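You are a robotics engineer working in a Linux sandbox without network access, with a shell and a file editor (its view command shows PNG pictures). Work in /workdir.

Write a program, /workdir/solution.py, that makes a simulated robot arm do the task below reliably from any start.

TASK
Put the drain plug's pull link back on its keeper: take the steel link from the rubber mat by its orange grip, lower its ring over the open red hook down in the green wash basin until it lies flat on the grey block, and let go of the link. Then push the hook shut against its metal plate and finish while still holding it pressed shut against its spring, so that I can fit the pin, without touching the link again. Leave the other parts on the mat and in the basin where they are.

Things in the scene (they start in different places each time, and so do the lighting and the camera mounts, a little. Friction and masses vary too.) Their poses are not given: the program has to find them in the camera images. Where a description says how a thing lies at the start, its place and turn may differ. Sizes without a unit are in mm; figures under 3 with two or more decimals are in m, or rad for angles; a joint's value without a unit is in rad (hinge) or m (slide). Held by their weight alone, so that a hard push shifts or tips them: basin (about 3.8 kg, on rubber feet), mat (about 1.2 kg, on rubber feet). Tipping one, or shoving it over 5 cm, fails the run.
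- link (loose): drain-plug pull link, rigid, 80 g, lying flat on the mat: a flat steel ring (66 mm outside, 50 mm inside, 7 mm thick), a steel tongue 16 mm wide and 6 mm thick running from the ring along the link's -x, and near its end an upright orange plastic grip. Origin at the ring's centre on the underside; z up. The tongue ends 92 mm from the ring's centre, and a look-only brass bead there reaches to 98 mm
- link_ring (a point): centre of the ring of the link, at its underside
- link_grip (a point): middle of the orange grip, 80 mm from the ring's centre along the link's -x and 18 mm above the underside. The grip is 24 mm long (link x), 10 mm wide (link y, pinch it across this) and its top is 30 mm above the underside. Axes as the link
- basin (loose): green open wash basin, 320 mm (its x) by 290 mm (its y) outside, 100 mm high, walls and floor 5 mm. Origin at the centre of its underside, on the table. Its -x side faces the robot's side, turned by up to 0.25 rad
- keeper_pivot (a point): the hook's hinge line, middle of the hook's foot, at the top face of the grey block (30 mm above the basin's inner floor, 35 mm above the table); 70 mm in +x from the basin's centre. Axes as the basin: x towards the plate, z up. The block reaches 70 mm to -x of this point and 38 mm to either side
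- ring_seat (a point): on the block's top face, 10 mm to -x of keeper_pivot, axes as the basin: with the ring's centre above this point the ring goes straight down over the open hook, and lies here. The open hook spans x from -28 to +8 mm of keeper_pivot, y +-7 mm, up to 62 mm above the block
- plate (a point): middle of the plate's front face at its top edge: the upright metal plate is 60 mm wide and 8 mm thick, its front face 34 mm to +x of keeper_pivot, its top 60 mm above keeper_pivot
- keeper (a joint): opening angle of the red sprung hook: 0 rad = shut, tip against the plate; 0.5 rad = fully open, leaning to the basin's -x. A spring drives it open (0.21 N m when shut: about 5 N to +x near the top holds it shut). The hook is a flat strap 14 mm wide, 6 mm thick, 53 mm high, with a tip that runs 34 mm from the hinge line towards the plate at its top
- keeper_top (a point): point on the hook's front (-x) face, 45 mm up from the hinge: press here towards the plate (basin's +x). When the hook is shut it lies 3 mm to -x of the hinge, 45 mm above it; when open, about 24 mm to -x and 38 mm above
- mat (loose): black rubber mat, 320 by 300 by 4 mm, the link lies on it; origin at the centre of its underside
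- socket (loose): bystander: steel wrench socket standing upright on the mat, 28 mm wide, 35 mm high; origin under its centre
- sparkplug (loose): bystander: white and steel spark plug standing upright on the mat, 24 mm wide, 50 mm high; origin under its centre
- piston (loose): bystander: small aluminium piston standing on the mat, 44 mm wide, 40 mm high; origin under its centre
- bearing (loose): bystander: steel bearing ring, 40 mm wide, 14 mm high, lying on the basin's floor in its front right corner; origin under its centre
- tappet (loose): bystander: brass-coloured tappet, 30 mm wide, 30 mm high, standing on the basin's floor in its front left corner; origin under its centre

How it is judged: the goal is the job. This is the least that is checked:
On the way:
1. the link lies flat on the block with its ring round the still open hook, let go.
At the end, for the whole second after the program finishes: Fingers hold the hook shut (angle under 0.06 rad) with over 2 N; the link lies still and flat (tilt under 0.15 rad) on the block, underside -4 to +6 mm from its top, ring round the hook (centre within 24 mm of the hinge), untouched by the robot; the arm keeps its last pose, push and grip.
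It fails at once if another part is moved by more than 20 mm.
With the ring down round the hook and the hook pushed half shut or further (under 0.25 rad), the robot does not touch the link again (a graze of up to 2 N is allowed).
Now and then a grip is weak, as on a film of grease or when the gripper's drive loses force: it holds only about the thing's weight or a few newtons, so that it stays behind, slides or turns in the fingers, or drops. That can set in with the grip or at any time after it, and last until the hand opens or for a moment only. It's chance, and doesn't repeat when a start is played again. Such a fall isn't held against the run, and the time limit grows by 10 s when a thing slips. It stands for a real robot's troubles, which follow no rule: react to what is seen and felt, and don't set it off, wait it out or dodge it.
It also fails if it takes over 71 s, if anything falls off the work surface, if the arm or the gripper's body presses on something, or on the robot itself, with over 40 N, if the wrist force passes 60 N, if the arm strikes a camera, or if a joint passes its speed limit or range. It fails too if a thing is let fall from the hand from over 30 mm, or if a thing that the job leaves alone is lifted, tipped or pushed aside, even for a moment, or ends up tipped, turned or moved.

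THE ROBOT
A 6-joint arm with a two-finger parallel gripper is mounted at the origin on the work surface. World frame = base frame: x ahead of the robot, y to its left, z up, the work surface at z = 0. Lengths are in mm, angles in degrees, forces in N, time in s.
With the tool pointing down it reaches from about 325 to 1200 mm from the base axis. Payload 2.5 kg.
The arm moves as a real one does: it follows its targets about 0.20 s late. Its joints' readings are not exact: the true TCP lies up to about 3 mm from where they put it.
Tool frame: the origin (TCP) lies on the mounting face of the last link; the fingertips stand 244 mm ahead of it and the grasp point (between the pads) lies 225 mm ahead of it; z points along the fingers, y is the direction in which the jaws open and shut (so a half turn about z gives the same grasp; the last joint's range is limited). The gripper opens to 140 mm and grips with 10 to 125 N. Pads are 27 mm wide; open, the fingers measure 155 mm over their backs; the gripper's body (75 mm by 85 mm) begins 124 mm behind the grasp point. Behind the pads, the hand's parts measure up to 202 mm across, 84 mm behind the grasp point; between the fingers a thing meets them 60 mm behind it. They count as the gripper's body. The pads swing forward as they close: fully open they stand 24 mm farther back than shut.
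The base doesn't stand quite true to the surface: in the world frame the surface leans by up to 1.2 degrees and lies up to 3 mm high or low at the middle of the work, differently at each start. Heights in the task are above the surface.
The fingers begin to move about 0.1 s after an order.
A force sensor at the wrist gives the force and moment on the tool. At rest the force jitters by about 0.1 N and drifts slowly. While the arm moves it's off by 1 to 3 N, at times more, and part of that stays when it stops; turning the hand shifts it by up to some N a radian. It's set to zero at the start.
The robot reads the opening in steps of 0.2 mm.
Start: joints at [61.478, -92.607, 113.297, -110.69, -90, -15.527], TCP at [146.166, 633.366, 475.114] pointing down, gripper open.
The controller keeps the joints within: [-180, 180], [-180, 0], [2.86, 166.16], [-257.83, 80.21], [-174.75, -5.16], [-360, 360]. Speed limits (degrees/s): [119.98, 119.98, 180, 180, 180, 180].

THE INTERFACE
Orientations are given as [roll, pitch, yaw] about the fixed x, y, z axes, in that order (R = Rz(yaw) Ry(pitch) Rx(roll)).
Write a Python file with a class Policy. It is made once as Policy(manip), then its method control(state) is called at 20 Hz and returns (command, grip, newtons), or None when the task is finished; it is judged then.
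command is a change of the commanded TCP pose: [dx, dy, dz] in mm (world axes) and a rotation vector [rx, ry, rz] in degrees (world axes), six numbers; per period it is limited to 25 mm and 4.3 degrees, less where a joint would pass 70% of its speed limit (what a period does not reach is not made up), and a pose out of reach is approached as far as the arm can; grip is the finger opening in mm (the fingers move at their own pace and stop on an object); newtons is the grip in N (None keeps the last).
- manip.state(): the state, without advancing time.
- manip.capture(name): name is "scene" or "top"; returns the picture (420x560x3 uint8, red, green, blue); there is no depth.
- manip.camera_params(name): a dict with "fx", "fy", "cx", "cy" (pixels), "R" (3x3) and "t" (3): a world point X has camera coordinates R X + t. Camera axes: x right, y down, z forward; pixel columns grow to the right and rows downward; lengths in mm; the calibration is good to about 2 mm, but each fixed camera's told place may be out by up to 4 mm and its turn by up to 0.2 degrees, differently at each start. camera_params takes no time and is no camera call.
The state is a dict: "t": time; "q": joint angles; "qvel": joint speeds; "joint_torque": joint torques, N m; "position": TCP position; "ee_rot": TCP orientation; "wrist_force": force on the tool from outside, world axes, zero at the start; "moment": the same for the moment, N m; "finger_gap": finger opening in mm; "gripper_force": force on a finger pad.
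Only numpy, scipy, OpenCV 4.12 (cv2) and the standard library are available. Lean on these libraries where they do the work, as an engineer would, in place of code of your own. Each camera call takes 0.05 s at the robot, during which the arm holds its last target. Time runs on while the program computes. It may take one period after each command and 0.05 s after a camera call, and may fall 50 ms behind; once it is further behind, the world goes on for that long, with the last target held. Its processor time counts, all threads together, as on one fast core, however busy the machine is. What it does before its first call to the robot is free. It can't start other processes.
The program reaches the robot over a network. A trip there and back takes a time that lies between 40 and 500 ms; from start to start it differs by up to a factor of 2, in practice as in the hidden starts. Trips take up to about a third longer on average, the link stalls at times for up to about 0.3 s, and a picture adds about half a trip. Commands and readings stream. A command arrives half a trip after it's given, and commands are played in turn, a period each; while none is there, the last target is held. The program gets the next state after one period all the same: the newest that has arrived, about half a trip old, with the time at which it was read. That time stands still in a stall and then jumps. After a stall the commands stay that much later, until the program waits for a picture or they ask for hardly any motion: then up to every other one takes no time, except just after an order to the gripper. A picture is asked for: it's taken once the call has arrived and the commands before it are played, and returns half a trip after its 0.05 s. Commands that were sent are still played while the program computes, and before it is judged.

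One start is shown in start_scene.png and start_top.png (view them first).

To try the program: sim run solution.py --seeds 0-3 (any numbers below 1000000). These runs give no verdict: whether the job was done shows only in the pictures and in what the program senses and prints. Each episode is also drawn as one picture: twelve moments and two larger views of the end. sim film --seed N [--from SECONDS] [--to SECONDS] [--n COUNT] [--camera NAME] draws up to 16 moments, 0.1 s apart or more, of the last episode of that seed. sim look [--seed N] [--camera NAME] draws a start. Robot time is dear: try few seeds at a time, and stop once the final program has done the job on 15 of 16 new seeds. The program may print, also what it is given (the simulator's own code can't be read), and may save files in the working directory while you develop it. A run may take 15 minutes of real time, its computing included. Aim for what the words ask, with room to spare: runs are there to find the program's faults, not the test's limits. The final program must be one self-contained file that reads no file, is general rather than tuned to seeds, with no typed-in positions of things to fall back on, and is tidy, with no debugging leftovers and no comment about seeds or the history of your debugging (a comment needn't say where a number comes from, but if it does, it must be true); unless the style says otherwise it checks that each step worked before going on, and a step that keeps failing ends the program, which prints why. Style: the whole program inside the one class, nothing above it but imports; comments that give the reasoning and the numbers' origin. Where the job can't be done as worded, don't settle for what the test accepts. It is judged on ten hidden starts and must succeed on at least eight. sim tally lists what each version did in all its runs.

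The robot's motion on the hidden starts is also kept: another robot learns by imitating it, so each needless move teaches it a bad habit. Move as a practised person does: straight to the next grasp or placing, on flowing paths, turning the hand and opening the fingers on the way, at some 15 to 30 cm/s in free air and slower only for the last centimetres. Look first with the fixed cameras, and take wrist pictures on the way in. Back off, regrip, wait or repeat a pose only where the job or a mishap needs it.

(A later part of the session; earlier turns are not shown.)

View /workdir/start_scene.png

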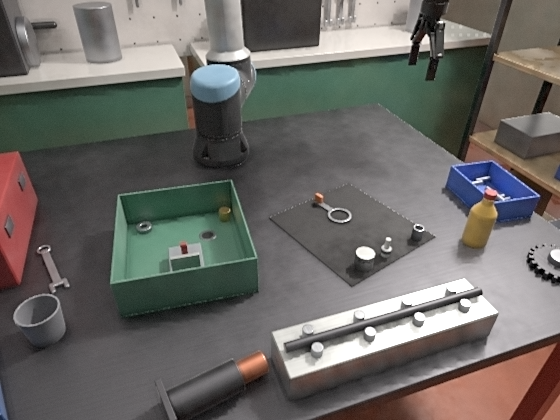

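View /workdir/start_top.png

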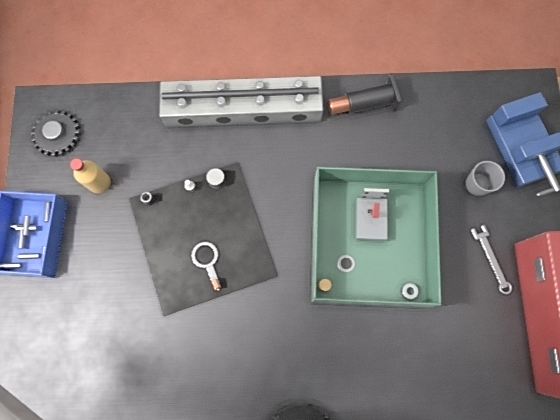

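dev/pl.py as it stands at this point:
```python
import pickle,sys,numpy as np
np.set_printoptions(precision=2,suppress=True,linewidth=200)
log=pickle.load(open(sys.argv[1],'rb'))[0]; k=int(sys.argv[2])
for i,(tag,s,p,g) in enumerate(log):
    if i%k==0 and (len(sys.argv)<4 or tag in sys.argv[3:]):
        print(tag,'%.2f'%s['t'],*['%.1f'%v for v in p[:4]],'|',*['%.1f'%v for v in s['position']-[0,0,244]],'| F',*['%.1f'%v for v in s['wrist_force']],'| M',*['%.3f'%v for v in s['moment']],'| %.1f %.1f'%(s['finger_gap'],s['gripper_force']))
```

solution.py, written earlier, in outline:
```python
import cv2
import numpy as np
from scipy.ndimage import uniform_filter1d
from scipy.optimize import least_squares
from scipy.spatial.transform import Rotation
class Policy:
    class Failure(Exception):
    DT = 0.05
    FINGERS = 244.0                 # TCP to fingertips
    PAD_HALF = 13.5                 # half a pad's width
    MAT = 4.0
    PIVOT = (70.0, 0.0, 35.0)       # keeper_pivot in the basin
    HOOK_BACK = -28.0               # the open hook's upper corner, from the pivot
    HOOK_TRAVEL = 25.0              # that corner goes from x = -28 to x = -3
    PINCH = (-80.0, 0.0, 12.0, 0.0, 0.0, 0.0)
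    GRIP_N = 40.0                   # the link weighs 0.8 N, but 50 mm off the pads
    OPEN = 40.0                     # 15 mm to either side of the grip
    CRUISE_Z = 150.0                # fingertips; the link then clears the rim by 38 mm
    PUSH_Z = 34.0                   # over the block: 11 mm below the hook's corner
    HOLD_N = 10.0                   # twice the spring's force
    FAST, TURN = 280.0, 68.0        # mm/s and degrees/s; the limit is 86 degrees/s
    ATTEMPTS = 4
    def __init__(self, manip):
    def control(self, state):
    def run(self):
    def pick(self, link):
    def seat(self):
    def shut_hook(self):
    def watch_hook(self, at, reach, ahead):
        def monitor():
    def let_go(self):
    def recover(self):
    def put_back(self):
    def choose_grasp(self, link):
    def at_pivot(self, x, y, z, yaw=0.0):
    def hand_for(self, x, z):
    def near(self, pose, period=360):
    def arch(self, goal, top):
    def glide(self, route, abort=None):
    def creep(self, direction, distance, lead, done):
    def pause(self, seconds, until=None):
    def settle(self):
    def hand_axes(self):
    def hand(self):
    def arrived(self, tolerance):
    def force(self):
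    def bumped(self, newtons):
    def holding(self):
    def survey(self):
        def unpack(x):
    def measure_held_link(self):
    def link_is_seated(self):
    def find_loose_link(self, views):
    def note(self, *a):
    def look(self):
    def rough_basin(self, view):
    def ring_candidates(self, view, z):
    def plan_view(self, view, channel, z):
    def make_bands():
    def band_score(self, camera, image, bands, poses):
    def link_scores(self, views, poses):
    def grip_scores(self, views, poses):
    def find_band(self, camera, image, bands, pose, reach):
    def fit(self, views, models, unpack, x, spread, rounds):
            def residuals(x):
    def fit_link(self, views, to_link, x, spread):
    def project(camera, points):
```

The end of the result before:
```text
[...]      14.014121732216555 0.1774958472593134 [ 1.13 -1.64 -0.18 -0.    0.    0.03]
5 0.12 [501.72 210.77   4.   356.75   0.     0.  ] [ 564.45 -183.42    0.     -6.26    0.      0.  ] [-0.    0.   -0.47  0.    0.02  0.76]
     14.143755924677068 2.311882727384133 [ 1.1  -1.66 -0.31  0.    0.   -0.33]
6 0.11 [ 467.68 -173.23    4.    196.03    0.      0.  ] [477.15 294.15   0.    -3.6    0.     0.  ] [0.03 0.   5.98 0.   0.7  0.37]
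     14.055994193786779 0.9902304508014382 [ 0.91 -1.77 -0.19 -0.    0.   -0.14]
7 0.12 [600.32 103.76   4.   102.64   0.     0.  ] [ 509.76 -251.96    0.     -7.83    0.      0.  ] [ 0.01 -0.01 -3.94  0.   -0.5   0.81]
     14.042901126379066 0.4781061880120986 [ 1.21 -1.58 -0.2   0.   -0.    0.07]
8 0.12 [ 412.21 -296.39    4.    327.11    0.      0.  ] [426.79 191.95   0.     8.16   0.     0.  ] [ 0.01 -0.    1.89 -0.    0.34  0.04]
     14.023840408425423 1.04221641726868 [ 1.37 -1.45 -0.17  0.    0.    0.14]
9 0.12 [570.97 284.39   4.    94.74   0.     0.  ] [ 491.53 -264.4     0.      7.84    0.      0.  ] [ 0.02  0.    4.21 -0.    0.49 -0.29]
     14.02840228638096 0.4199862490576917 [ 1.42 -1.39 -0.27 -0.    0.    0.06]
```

```bash
cd /workdir; python3 dev/mk.py; sim run dev/dbg.py --seeds 3-8 | grep -v drawn
```

```text
seed 3: ran (18.37 s, 0.09 s of it while the program computed)
  peaks (forces smoothed over 0.04 s; joint_speed as a share of its limit): {'wrist_N': 13.72, 'joint_speed': 0.25}
  printed:
      7.0 held [-0.65  3.71  1.01 -1.17 -1.1  -0.26] [0.01 0.92]
      10.8 seated [-4.  4.  0.  3.  0.  0.] [ 0.05 -0.  ] [0.   0.89]
    The link is on its keeper and the hook is held shut: fit the pin.
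      end 16.8417 dev/r_592_169.pkl F [-10.24  -0.29   7.5 ] touch -38.53895037670152 at [-13.27  -0.03  33.91]
seed 4: ran (22.64 s, 0.11 s of it while the program computed)
  peaks (forces smoothed over 0.04 s; joint_speed as a share of its limit): {'wrist_N': 18.27, 'joint_speed': 0.52}
  printed:
      9.1 held [-6.86 -0.18 -1.37 -0.15  0.13 -0.93] [0.72 0.97]
      14.3 seated [-0. -0.  0.  0.  0.  0.] [0.58 0.21] [0. 1.]
    The link is on its keeper and the hook is held shut: fit the pin.
      end 21.0167 dev/r_487_317.pkl F [-9.06  1.28  6.59] touch -36.71848249019305 at [-11.57   0.04  33.82]
seed 5: ran (19.92 s, 0.09 s of it while the program computed)
  peaks (forces smoothed over 0.04 s; joint_speed as a share of its limit): {'wrist_N': 20.08, 'joint_speed': 0.28}
  printed:
      7.1 held [-0.23  1.45 -1.35  0.67 -0.15 -0.45] [0.07 0.93]
      12.3 seated [2. 0. 0. 0. 0. 0.] [ 0.21 -0.03] [0. 1.]
    The link is on its keeper and the hook is held shut: fit the pin.
      end 18.4 dev/r_564_183.pkl F [-10.3    1.26   7.26] touch -40.36601492251836 at [-14.96   0.01  33.83]
seed 6: ran (29.33 s, 0.17 s of it while the program computed)
  peaks (forces smoothed over 0.04 s; joint_speed as a share of its limit): {'wrist_N': 12.56, 'joint_speed': 0.33}
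  printed:
    The link slipped out of the fingers.
      7.5 loose [ 465.15 -170.79    2.42 -165.17    0.05    0.03] 0.97578317
      14.5 held [-7.39  1.63  0.38 -0.33 -0.79 -0.18] [0.84 0.99]
      20.4 seated [ 2. -2.  0. -3.  0.  0.] [0.67 0.3 ] [0. 1.]
    The link is on its keeper and the hook is held shut: fit the pin.
      end 27.6833 dev/r_477_294.pkl F [-9.13  0.05  7.01] touch -37.425192462125274 at [-12.14   0.05  33.8 ]
seed 7: ran (20.8 s, 0.07 s of it while the program computed)
  peaks (forces smoothed over 0.04 s; joint_speed as a share of its limit): {'wrist_N': 12.93, 'joint_speed': 0.28}
  printed:
      8.5 held [ 1.96  3.95  2.13 -0.06 -1.65 -0.45] [0.32 0.97]
      12.2 seated [8. 6. 0. 3. 0. 0.] [0.18 0.09] [0. 1.]
    The link is on its keeper and the hook is held shut: fit the pin.
      end 19.1167 dev/r_509_251.pkl F [-9.77  1.33  6.39] touch -39.137549749025425 at [-13.75  -0.01  33.83]
seed 8: ran (23.48 s, 0.07 s of it while the program computed)
  peaks (forces smoothed over 0.04 s; joint_speed as a share of its limit): {'wrist_N': 26.21, 'joint_speed': 0.37}
  printed:
      9.2 held [-1.7  -1.98 -0.55  0.58  0.39 -0.61] [0.47 0.97]
      14.9 seated [ 4. -0.  0. -3.  0.  0.] [0.33 0.22] [0. 1.]
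    The link is on its keeper and the hook is held shut: fit the pin.
      end 21.8417 dev/r_426_191.pkl F [-8.5  -1.63  6.27] touch -37.35089366234324 at [-12.34   0.04  33.71]
6 run
```

```bash
cd /workdir; python3 dev/pl.py dev/r_477_294.pkl 2 | awk '$2>4.0 && $2<12' ; cat > dev/pv.py <<'E'
import pickle,cv2,numpy as np,sys
sys.path.insert(0,'/workdir'); from solution import Policy as P
p=P.__new__(P); rows=[]
for f in sys.argv[1:]:
    log,pics,d=pickle.load(open(f,'rb')); row=[]
    for pic in pics[-2:]:
        link=p.compose(pic['cmd'],pic['in_hand'])
        for i in (0,1):
            c=P.project(pic['cams'][i],p.place(link,np.array([[-25.,0,0]])))[0].round()
            im=cv2.getRectSubPix(pic['ims'][i],(80,64),tuple(c+.5))[...,::-1]
            im=cv2.resize(im,None,fx=5,fy=5,interpolation=cv2.INTER_CUBIC)
            for q in P.project(pic['cams'][i],p.place(link,P.make_bands()[0][0])): cv2.circle(im,tuple(((q-c+[39.5,31.5])*5).astype(int)),1,(255,0,0),-1)
            row.append(im)
    rows.append(np.hstack(row))
cv2.imwrite('dev/z.png',np.vstack(rows))
E
python3 dev/pv.py dev/r_{592_169,487_317,564_183,477_294,509_251,426_191}.pkl
```

View /workdir/dev/z.png

```text
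pick/glide 4.01 511.0 -85.2 151.6 19.6 | 444.6 55.4 170.4 | F 0.2 -0.2 -0.3 | M -0.028 -0.032 0.018 | 40.0 0.0
pick/glide 4.08 522.7 -108.1 142.1 17.8 | 454.1 36.7 168.5 | F -0.9 -1.3 0.0 | M -0.033 -0.023 0.005 | 40.0 0.0
pick/glide 4.20 532.6 -127.6 127.1 16.7 | 468.9 7.6 165.5 | F 0.9 -0.0 0.1 | M -0.024 -0.045 0.026 | 40.0 0.0
pick/glide 4.30 539.6 -141.1 106.3 16.1 | 481.5 -17.3 162.8 | F -0.1 0.5 0.8 | M -0.039 -0.039 0.011 | 40.0 0.0
pick/glide 4.38 543.3 -148.4 81.3 16.0 | 492.0 -38.0 160.2 | F 0.5 0.5 0.6 | M -0.037 -0.029 0.009 | 40.0 0.0
pick/glide 4.47 544.5 -150.9 58.6 16.0 | 503.5 -60.6 156.2 | F 0.3 -1.0 0.1 | M -0.054 -0.040 0.012 | 40.0 0.0
pick/glide 4.61 544.7 -151.1 41.4 16.0 | 519.4 -92.2 146.6 | F 0.2 -1.1 1.2 | M -0.093 -0.057 0.016 | 40.0 0.0
pick/glide 4.67 544.7 -151.1 30.2 16.0 | 526.6 -106.7 139.0 | F 0.5 -1.2 1.8 | M -0.122 -0.080 0.021 | 40.0 0.0
pick/glide 4.81 544.7 -151.1 23.6 16.0 | 538.1 -130.1 117.1 | F 1.5 -1.1 0.9 | M -0.158 -0.105 0.019 | 40.0 0.0
pick/glide 4.90 544.7 -151.1 19.1 16.0 | 543.3 -140.9 97.6 | F 0.9 -0.7 -0.4 | M -0.164 -0.094 0.013 | 40.0 0.0
pick/glide 5.00 544.7 -151.1 16.5 16.0 | 546.4 -147.7 75.5 | F 1.1 -1.0 -0.2 | M -0.138 -0.074 0.005 | 40.0 0.0
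pick/glide 5.09 544.7 -151.1 16.0 16.0 | 547.5 -150.7 57.5 | F 0.8 -1.3 -0.9 | M -0.093 -0.061 0.018 | 40.0 0.0
pick/pause 5.19 544.7 -151.1 16.0 16.0 | 547.9 -152.0 42.0 | F 0.2 -0.9 -1.0 | M -0.073 -0.042 0.018 | 40.0 0.0
pick/pause 5.25 544.7 -151.1 16.0 16.0 | 548.0 -152.4 35.2 | F -0.0 -0.7 -1.0 | M -0.060 -0.026 0.022 | 40.0 0.0
pick/pause 5.40 544.7 -151.1 16.0 16.0 | 547.8 -152.7 23.3 | F 0.6 -0.8 -0.4 | M -0.050 -0.044 0.018 | 40.0 0.0
pick/pause 5.52 544.7 -151.1 16.0 16.0 | 547.8 -152.7 18.2 | F 0.4 -0.6 0.4 | M -0.052 -0.027 0.018 | 40.0 0.0
pick/pause 5.58 544.7 -151.1 16.0 16.0 | 547.7 -152.7 16.6 | F 0.5 -1.1 0.2 | M -0.057 -0.036 0.025 | 40.0 0.0
pick/pause 5.69 544.7 -151.1 16.0 16.0 | 547.7 -152.7 15.2 | F 0.4 -0.7 0.3 | M -0.048 -0.041 0.028 | 40.0 0.0
pick/pause 5.78 544.7 -151.1 16.0 16.0 | 547.7 -152.7 14.8 | F 0.2 -0.7 0.1 | M -0.049 -0.035 0.027 | 32.2 0.0
pick/pause 5.88 544.7 -151.1 16.0 16.0 | 547.8 -152.7 14.6 | F -0.7 -2.1 15.5 | M -0.545 0.493 0.011 | 8.0 39.2
seat/glide 5.98 544.7 -151.1 18.0 16.0 | 547.8 -152.8 14.7 | F -1.3 -0.1 6.4 | M 0.149 0.651 0.014 | 8.0 40.8
seat/glide 6.08 544.7 -151.1 28.0 16.0 | 547.8 -152.8 14.7 | F -0.1 -0.9 4.1 | M -0.148 0.186 0.061 | 8.0 40.7
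seat/glide 6.19 544.6 -151.0 46.0 16.0 | 547.8 -152.8 14.6 | F 0.9 -1.3 0.5 | M -0.312 -0.208 0.054 | 9.8 5.9
seat/glide 6.29 544.3 -149.4 71.7 16.0 | 547.8 -152.8 14.5 | F 1.0 -1.3 0.6 | M -0.317 -0.185 0.062 | 9.8 4.9
seat/glide 6.42 543.2 -143.2 97.8 16.0 | 547.7 -152.7 14.7 | F 0.7 -0.9 -0.4 | M -0.189 -0.110 0.067 | 9.8 4.8
seat/glide 6.49 541.0 -132.1 118.8 17.5 | 547.7 -152.7 16.0 | F 0.3 -0.7 -1.2 | M -0.154 -0.074 0.056 | 9.8 4.8
seat/glide 6.58 538.0 -116.5 133.5 20.9 | 547.7 -152.7 21.3 | F 0.4 -1.2 -1.7 | M -0.164 -0.072 0.058 | 9.8 4.2
seat/glide 6.67 534.7 -98.9 141.9 26.2 | 548.0 -152.7 32.0 | F 0.4 -1.1 -1.7 | M -0.134 -0.066 0.033 | 9.8 3.2
recover/settle/pause 6.80 533.8 -94.5 143.6 27.7 | 548.4 -151.8 55.6 | F 1.0 -0.9 0.2 | M -0.106 -0.065 0.017 | 0.0 0.0
recover/settle/pause 6.91 533.8 -94.5 143.6 27.7 | 548.1 -147.4 80.5 | F 0.4 -2.3 -0.2 | M -0.139 -0.059 0.020 | 0.0 0.0
recover/settle/pause 6.99 533.8 -94.5 143.6 27.7 | 547.1 -140.6 98.7 | F 0.3 -1.6 1.2 | M -0.153 -0.060 0.009 | 0.0 0.0
recover/settle/pause 7.09 533.8 -94.5 143.6 27.7 | 545.1 -128.7 117.0 | F -0.1 -0.9 1.2 | M -0.119 -0.051 0.021 | 0.0 0.0
recover/settle/pause 7.22 533.8 -94.5 143.6 27.7 | 541.8 -111.7 132.3 | F 0.4 0.3 0.5 | M 0.104 -0.015 0.021 | 0.0 0.0
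recover/settle/pause 7.28 533.8 -94.5 143.6 27.7 | 540.6 -106.3 136.3 | F 0.3 0.1 0.8 | M 0.094 -0.007 0.021 | 8.0 0.0
recover/settle/pause 7.38 533.8 -94.5 143.6 27.7 | 539.4 -100.9 140.0 | F 0.3 -0.1 0.5 | M 0.029 -0.021 0.021 | 29.3 0.0
pick/glide 7.50 534.1 -96.2 144.4 27.3 | 538.7 -98.2 141.7 | F 0.3 -0.7 -0.1 | M -0.019 -0.022 0.013 | 30.0 0.0
pick/glide 8.75 535.5 -105.4 145.7 25.1 | 538.4 -96.9 142.5 | F 0.4 -0.5 0.2 | M -0.036 -0.035 0.022 | 30.0 0.0
pick/glide 8.83 537.7 -119.5 141.6 21.5 | 538.4 -96.9 142.5 | F 0.4 -0.4 0.2 | M -0.036 -0.044 0.022 | 30.0 0.0
pick/glide 8.93 540.1 -135.2 129.7 17.9 | 538.4 -96.9 142.6 | F 0.4 -0.5 0.2 | M -0.036 -0.038 0.022 | 30.0 0.0
pick/glide 9.06 541.8 -145.8 108.0 15.5 | 538.4 -97.0 142.6 | F 0.4 -0.4 0.1 | M -0.010 -0.039 0.017 | 30.0 0.0
pick/glide 9.18 542.3 -149.5 80.9 14.8 | 538.7 -99.0 143.1 | F 0.0 -0.1 0.1 | M 0.069 -0.018 0.013 | 39.7 0.0
pick/glide 9.26 542.4 -150.3 57.6 14.8 | 539.5 -103.8 143.5 | F 0.3 -0.2 0.1 | M 0.074 -0.024 0.024 | 40.0 0.0
pick/glide 9.37 542.5 -150.3 40.2 14.8 | 541.3 -114.7 140.9 | F 1.3 -0.1 0.8 | M 0.034 -0.023 0.015 | 40.0 0.0
pick/glide 9.47 542.5 -150.3 28.8 14.8 | 543.3 -127.4 132.8 | F 0.2 -0.5 1.4 | M -0.076 -0.036 0.013 | 40.0 0.0
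pick/glide 9.52 542.5 -150.3 22.3 14.8 | 544.3 -133.5 125.9 | F 0.1 -1.3 1.1 | M -0.128 -0.046 0.016 | 40.0 0.0
pick/glide 9.66 542.5 -150.3 17.7 14.8 | 546.0 -145.6 97.4 | F 1.1 -1.1 -0.4 | M -0.128 -0.052 0.022 | 40.0 0.0
pick/glide 9.77 542.5 -150.3 15.1 14.8 | 546.3 -149.7 73.0 | F 0.3 -1.5 -0.2 | M -0.101 -0.041 0.029 | 40.0 0.0
pick/glide 9.82 542.5 -150.3 14.5 14.8 | 546.3 -150.7 62.8 | F 0.3 -0.9 -0.2 | M -0.079 -0.037 0.017 | 40.0 0.0
pick/pause 9.88 542.5 -150.3 14.5 14.8 | 546.1 -151.4 50.7 | F 0.4 -0.0 -0.8 | M -0.071 -0.032 0.018 | 40.0 0.0
pick/pause 10.02 542.5 -150.3 14.5 14.8 | 545.8 -151.9 33.2 | F 0.2 -0.4 -0.5 | M -0.046 -0.041 0.019 | 40.0 0.0
pick/pause 10.13 542.5 -150.3 14.5 14.8 | 545.5 -151.9 23.5 | F 0.5 -0.6 0.4 | M -0.056 -0.024 0.019 | 40.0 0.0
pick/pause 10.24 542.5 -150.3 14.5 14.8 | 545.4 -151.9 17.9 | F 0.4 -0.9 0.3 | M -0.050 -0.033 0.026 | 40.0 0.0
pick/pause 10.29 542.5 -150.3 14.5 14.8 | 545.3 -151.9 16.3 | F 0.4 -0.9 -0.2 | M -0.046 -0.026 0.026 | 40.0 0.0
pick/pause 10.45 542.5 -150.3 14.5 14.8 | 545.3 -151.8 13.8 | F 0.1 -0.6 0.0 | M -0.043 -0.029 0.015 | 40.0 0.0
pick/pause 10.48 542.5 -150.3 14.5 14.8 | 545.3 -151.9 13.6 | F 0.2 -0.5 0.1 | M -0.054 -0.028 0.018 | 34.0 0.0
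pick/pause 10.67 542.5 -150.3 14.5 14.8 | 545.4 -152.0 13.3 | F -1.8 -0.1 7.3 | M 0.168 0.680 -0.046 | 8.0 41.1
seat/glide 10.74 542.5 -150.3 20.5 14.8 | 545.4 -152.0 13.3 | F -2.4 0.2 8.3 | M 0.285 0.904 -0.046 | 8.0 41.2
seat/glide 10.84 542.5 -150.3 34.5 14.8 | 545.4 -152.0 13.3 | F -2.7 0.4 9.1 | M 0.339 1.017 -0.036 | 8.0 41.3
seat/glide 10.96 542.4 -149.9 56.5 14.8 | 545.4 -152.0 13.3 | F -2.9 0.4 9.4 | M 0.360 1.062 -0.044 | 8.0 41.3
seat/glide 11.03 541.8 -146.7 83.7 14.8 | 545.4 -152.0 13.3 | F -3.0 0.4 9.4 | M 0.358 1.083 -0.035 | 8.0 41.3
seat/glide 11.16 540.2 -138.1 107.8 15.3 | 545.4 -151.9 13.3 | F -1.7 -0.0 6.6 | M 0.172 0.679 -0.052 | 8.0 41.1
seat/glide 11.26 537.7 -124.9 126.1 17.6 | 545.3 -151.8 14.6 | F 0.2 -0.7 -1.6 | M -0.033 -0.062 0.025 | 8.0 40.3
seat/glide 11.37 534.6 -108.1 137.9 21.9 | 545.3 -151.9 21.3 | F 0.1 -0.9 -2.5 | M -0.032 -0.074 0.015 | 8.0 40.3
seat/glide 11.43 531.3 -90.8 144.0 28.1 | 545.5 -151.9 29.3 | F 0.3 -0.3 -1.8 | M -0.031 -0.082 0.016 | 8.0 40.3
seat/glide 11.53 528.1 -73.4 147.3 34.9 | 545.9 -151.5 47.0 | F 0.7 -0.7 -0.4 | M -0.092 -0.087 0.024 | 8.0 40.3
seat/glide 11.64 524.8 -55.7 149.0 41.7 | 545.9 -148.7 71.3 | F 0.7 -1.7 -0.4 | M -0.150 -0.091 0.021 | 8.0 40.3
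seat/glide 11.76 521.5 -37.9 149.7 48.5 | 544.9 -140.4 97.5 | F 1.6 -1.0 0.5 | M -0.139 -0.118 0.027 | 8.0 40.3
seat/glide 11.83 518.1 -20.1 150.0 55.3 | 543.5 -132.0 111.9 | F 1.7 -2.0 0.2 | M -0.102 -0.101 0.023 | 8.0 40.3
seat/glide 11.97 514.8 -2.3 150.0 62.1 | 540.0 -112.6 130.3 | F 0.1 -1.8 0.5 | M -0.055 -0.066 -0.006 | 8.0 40.3
```

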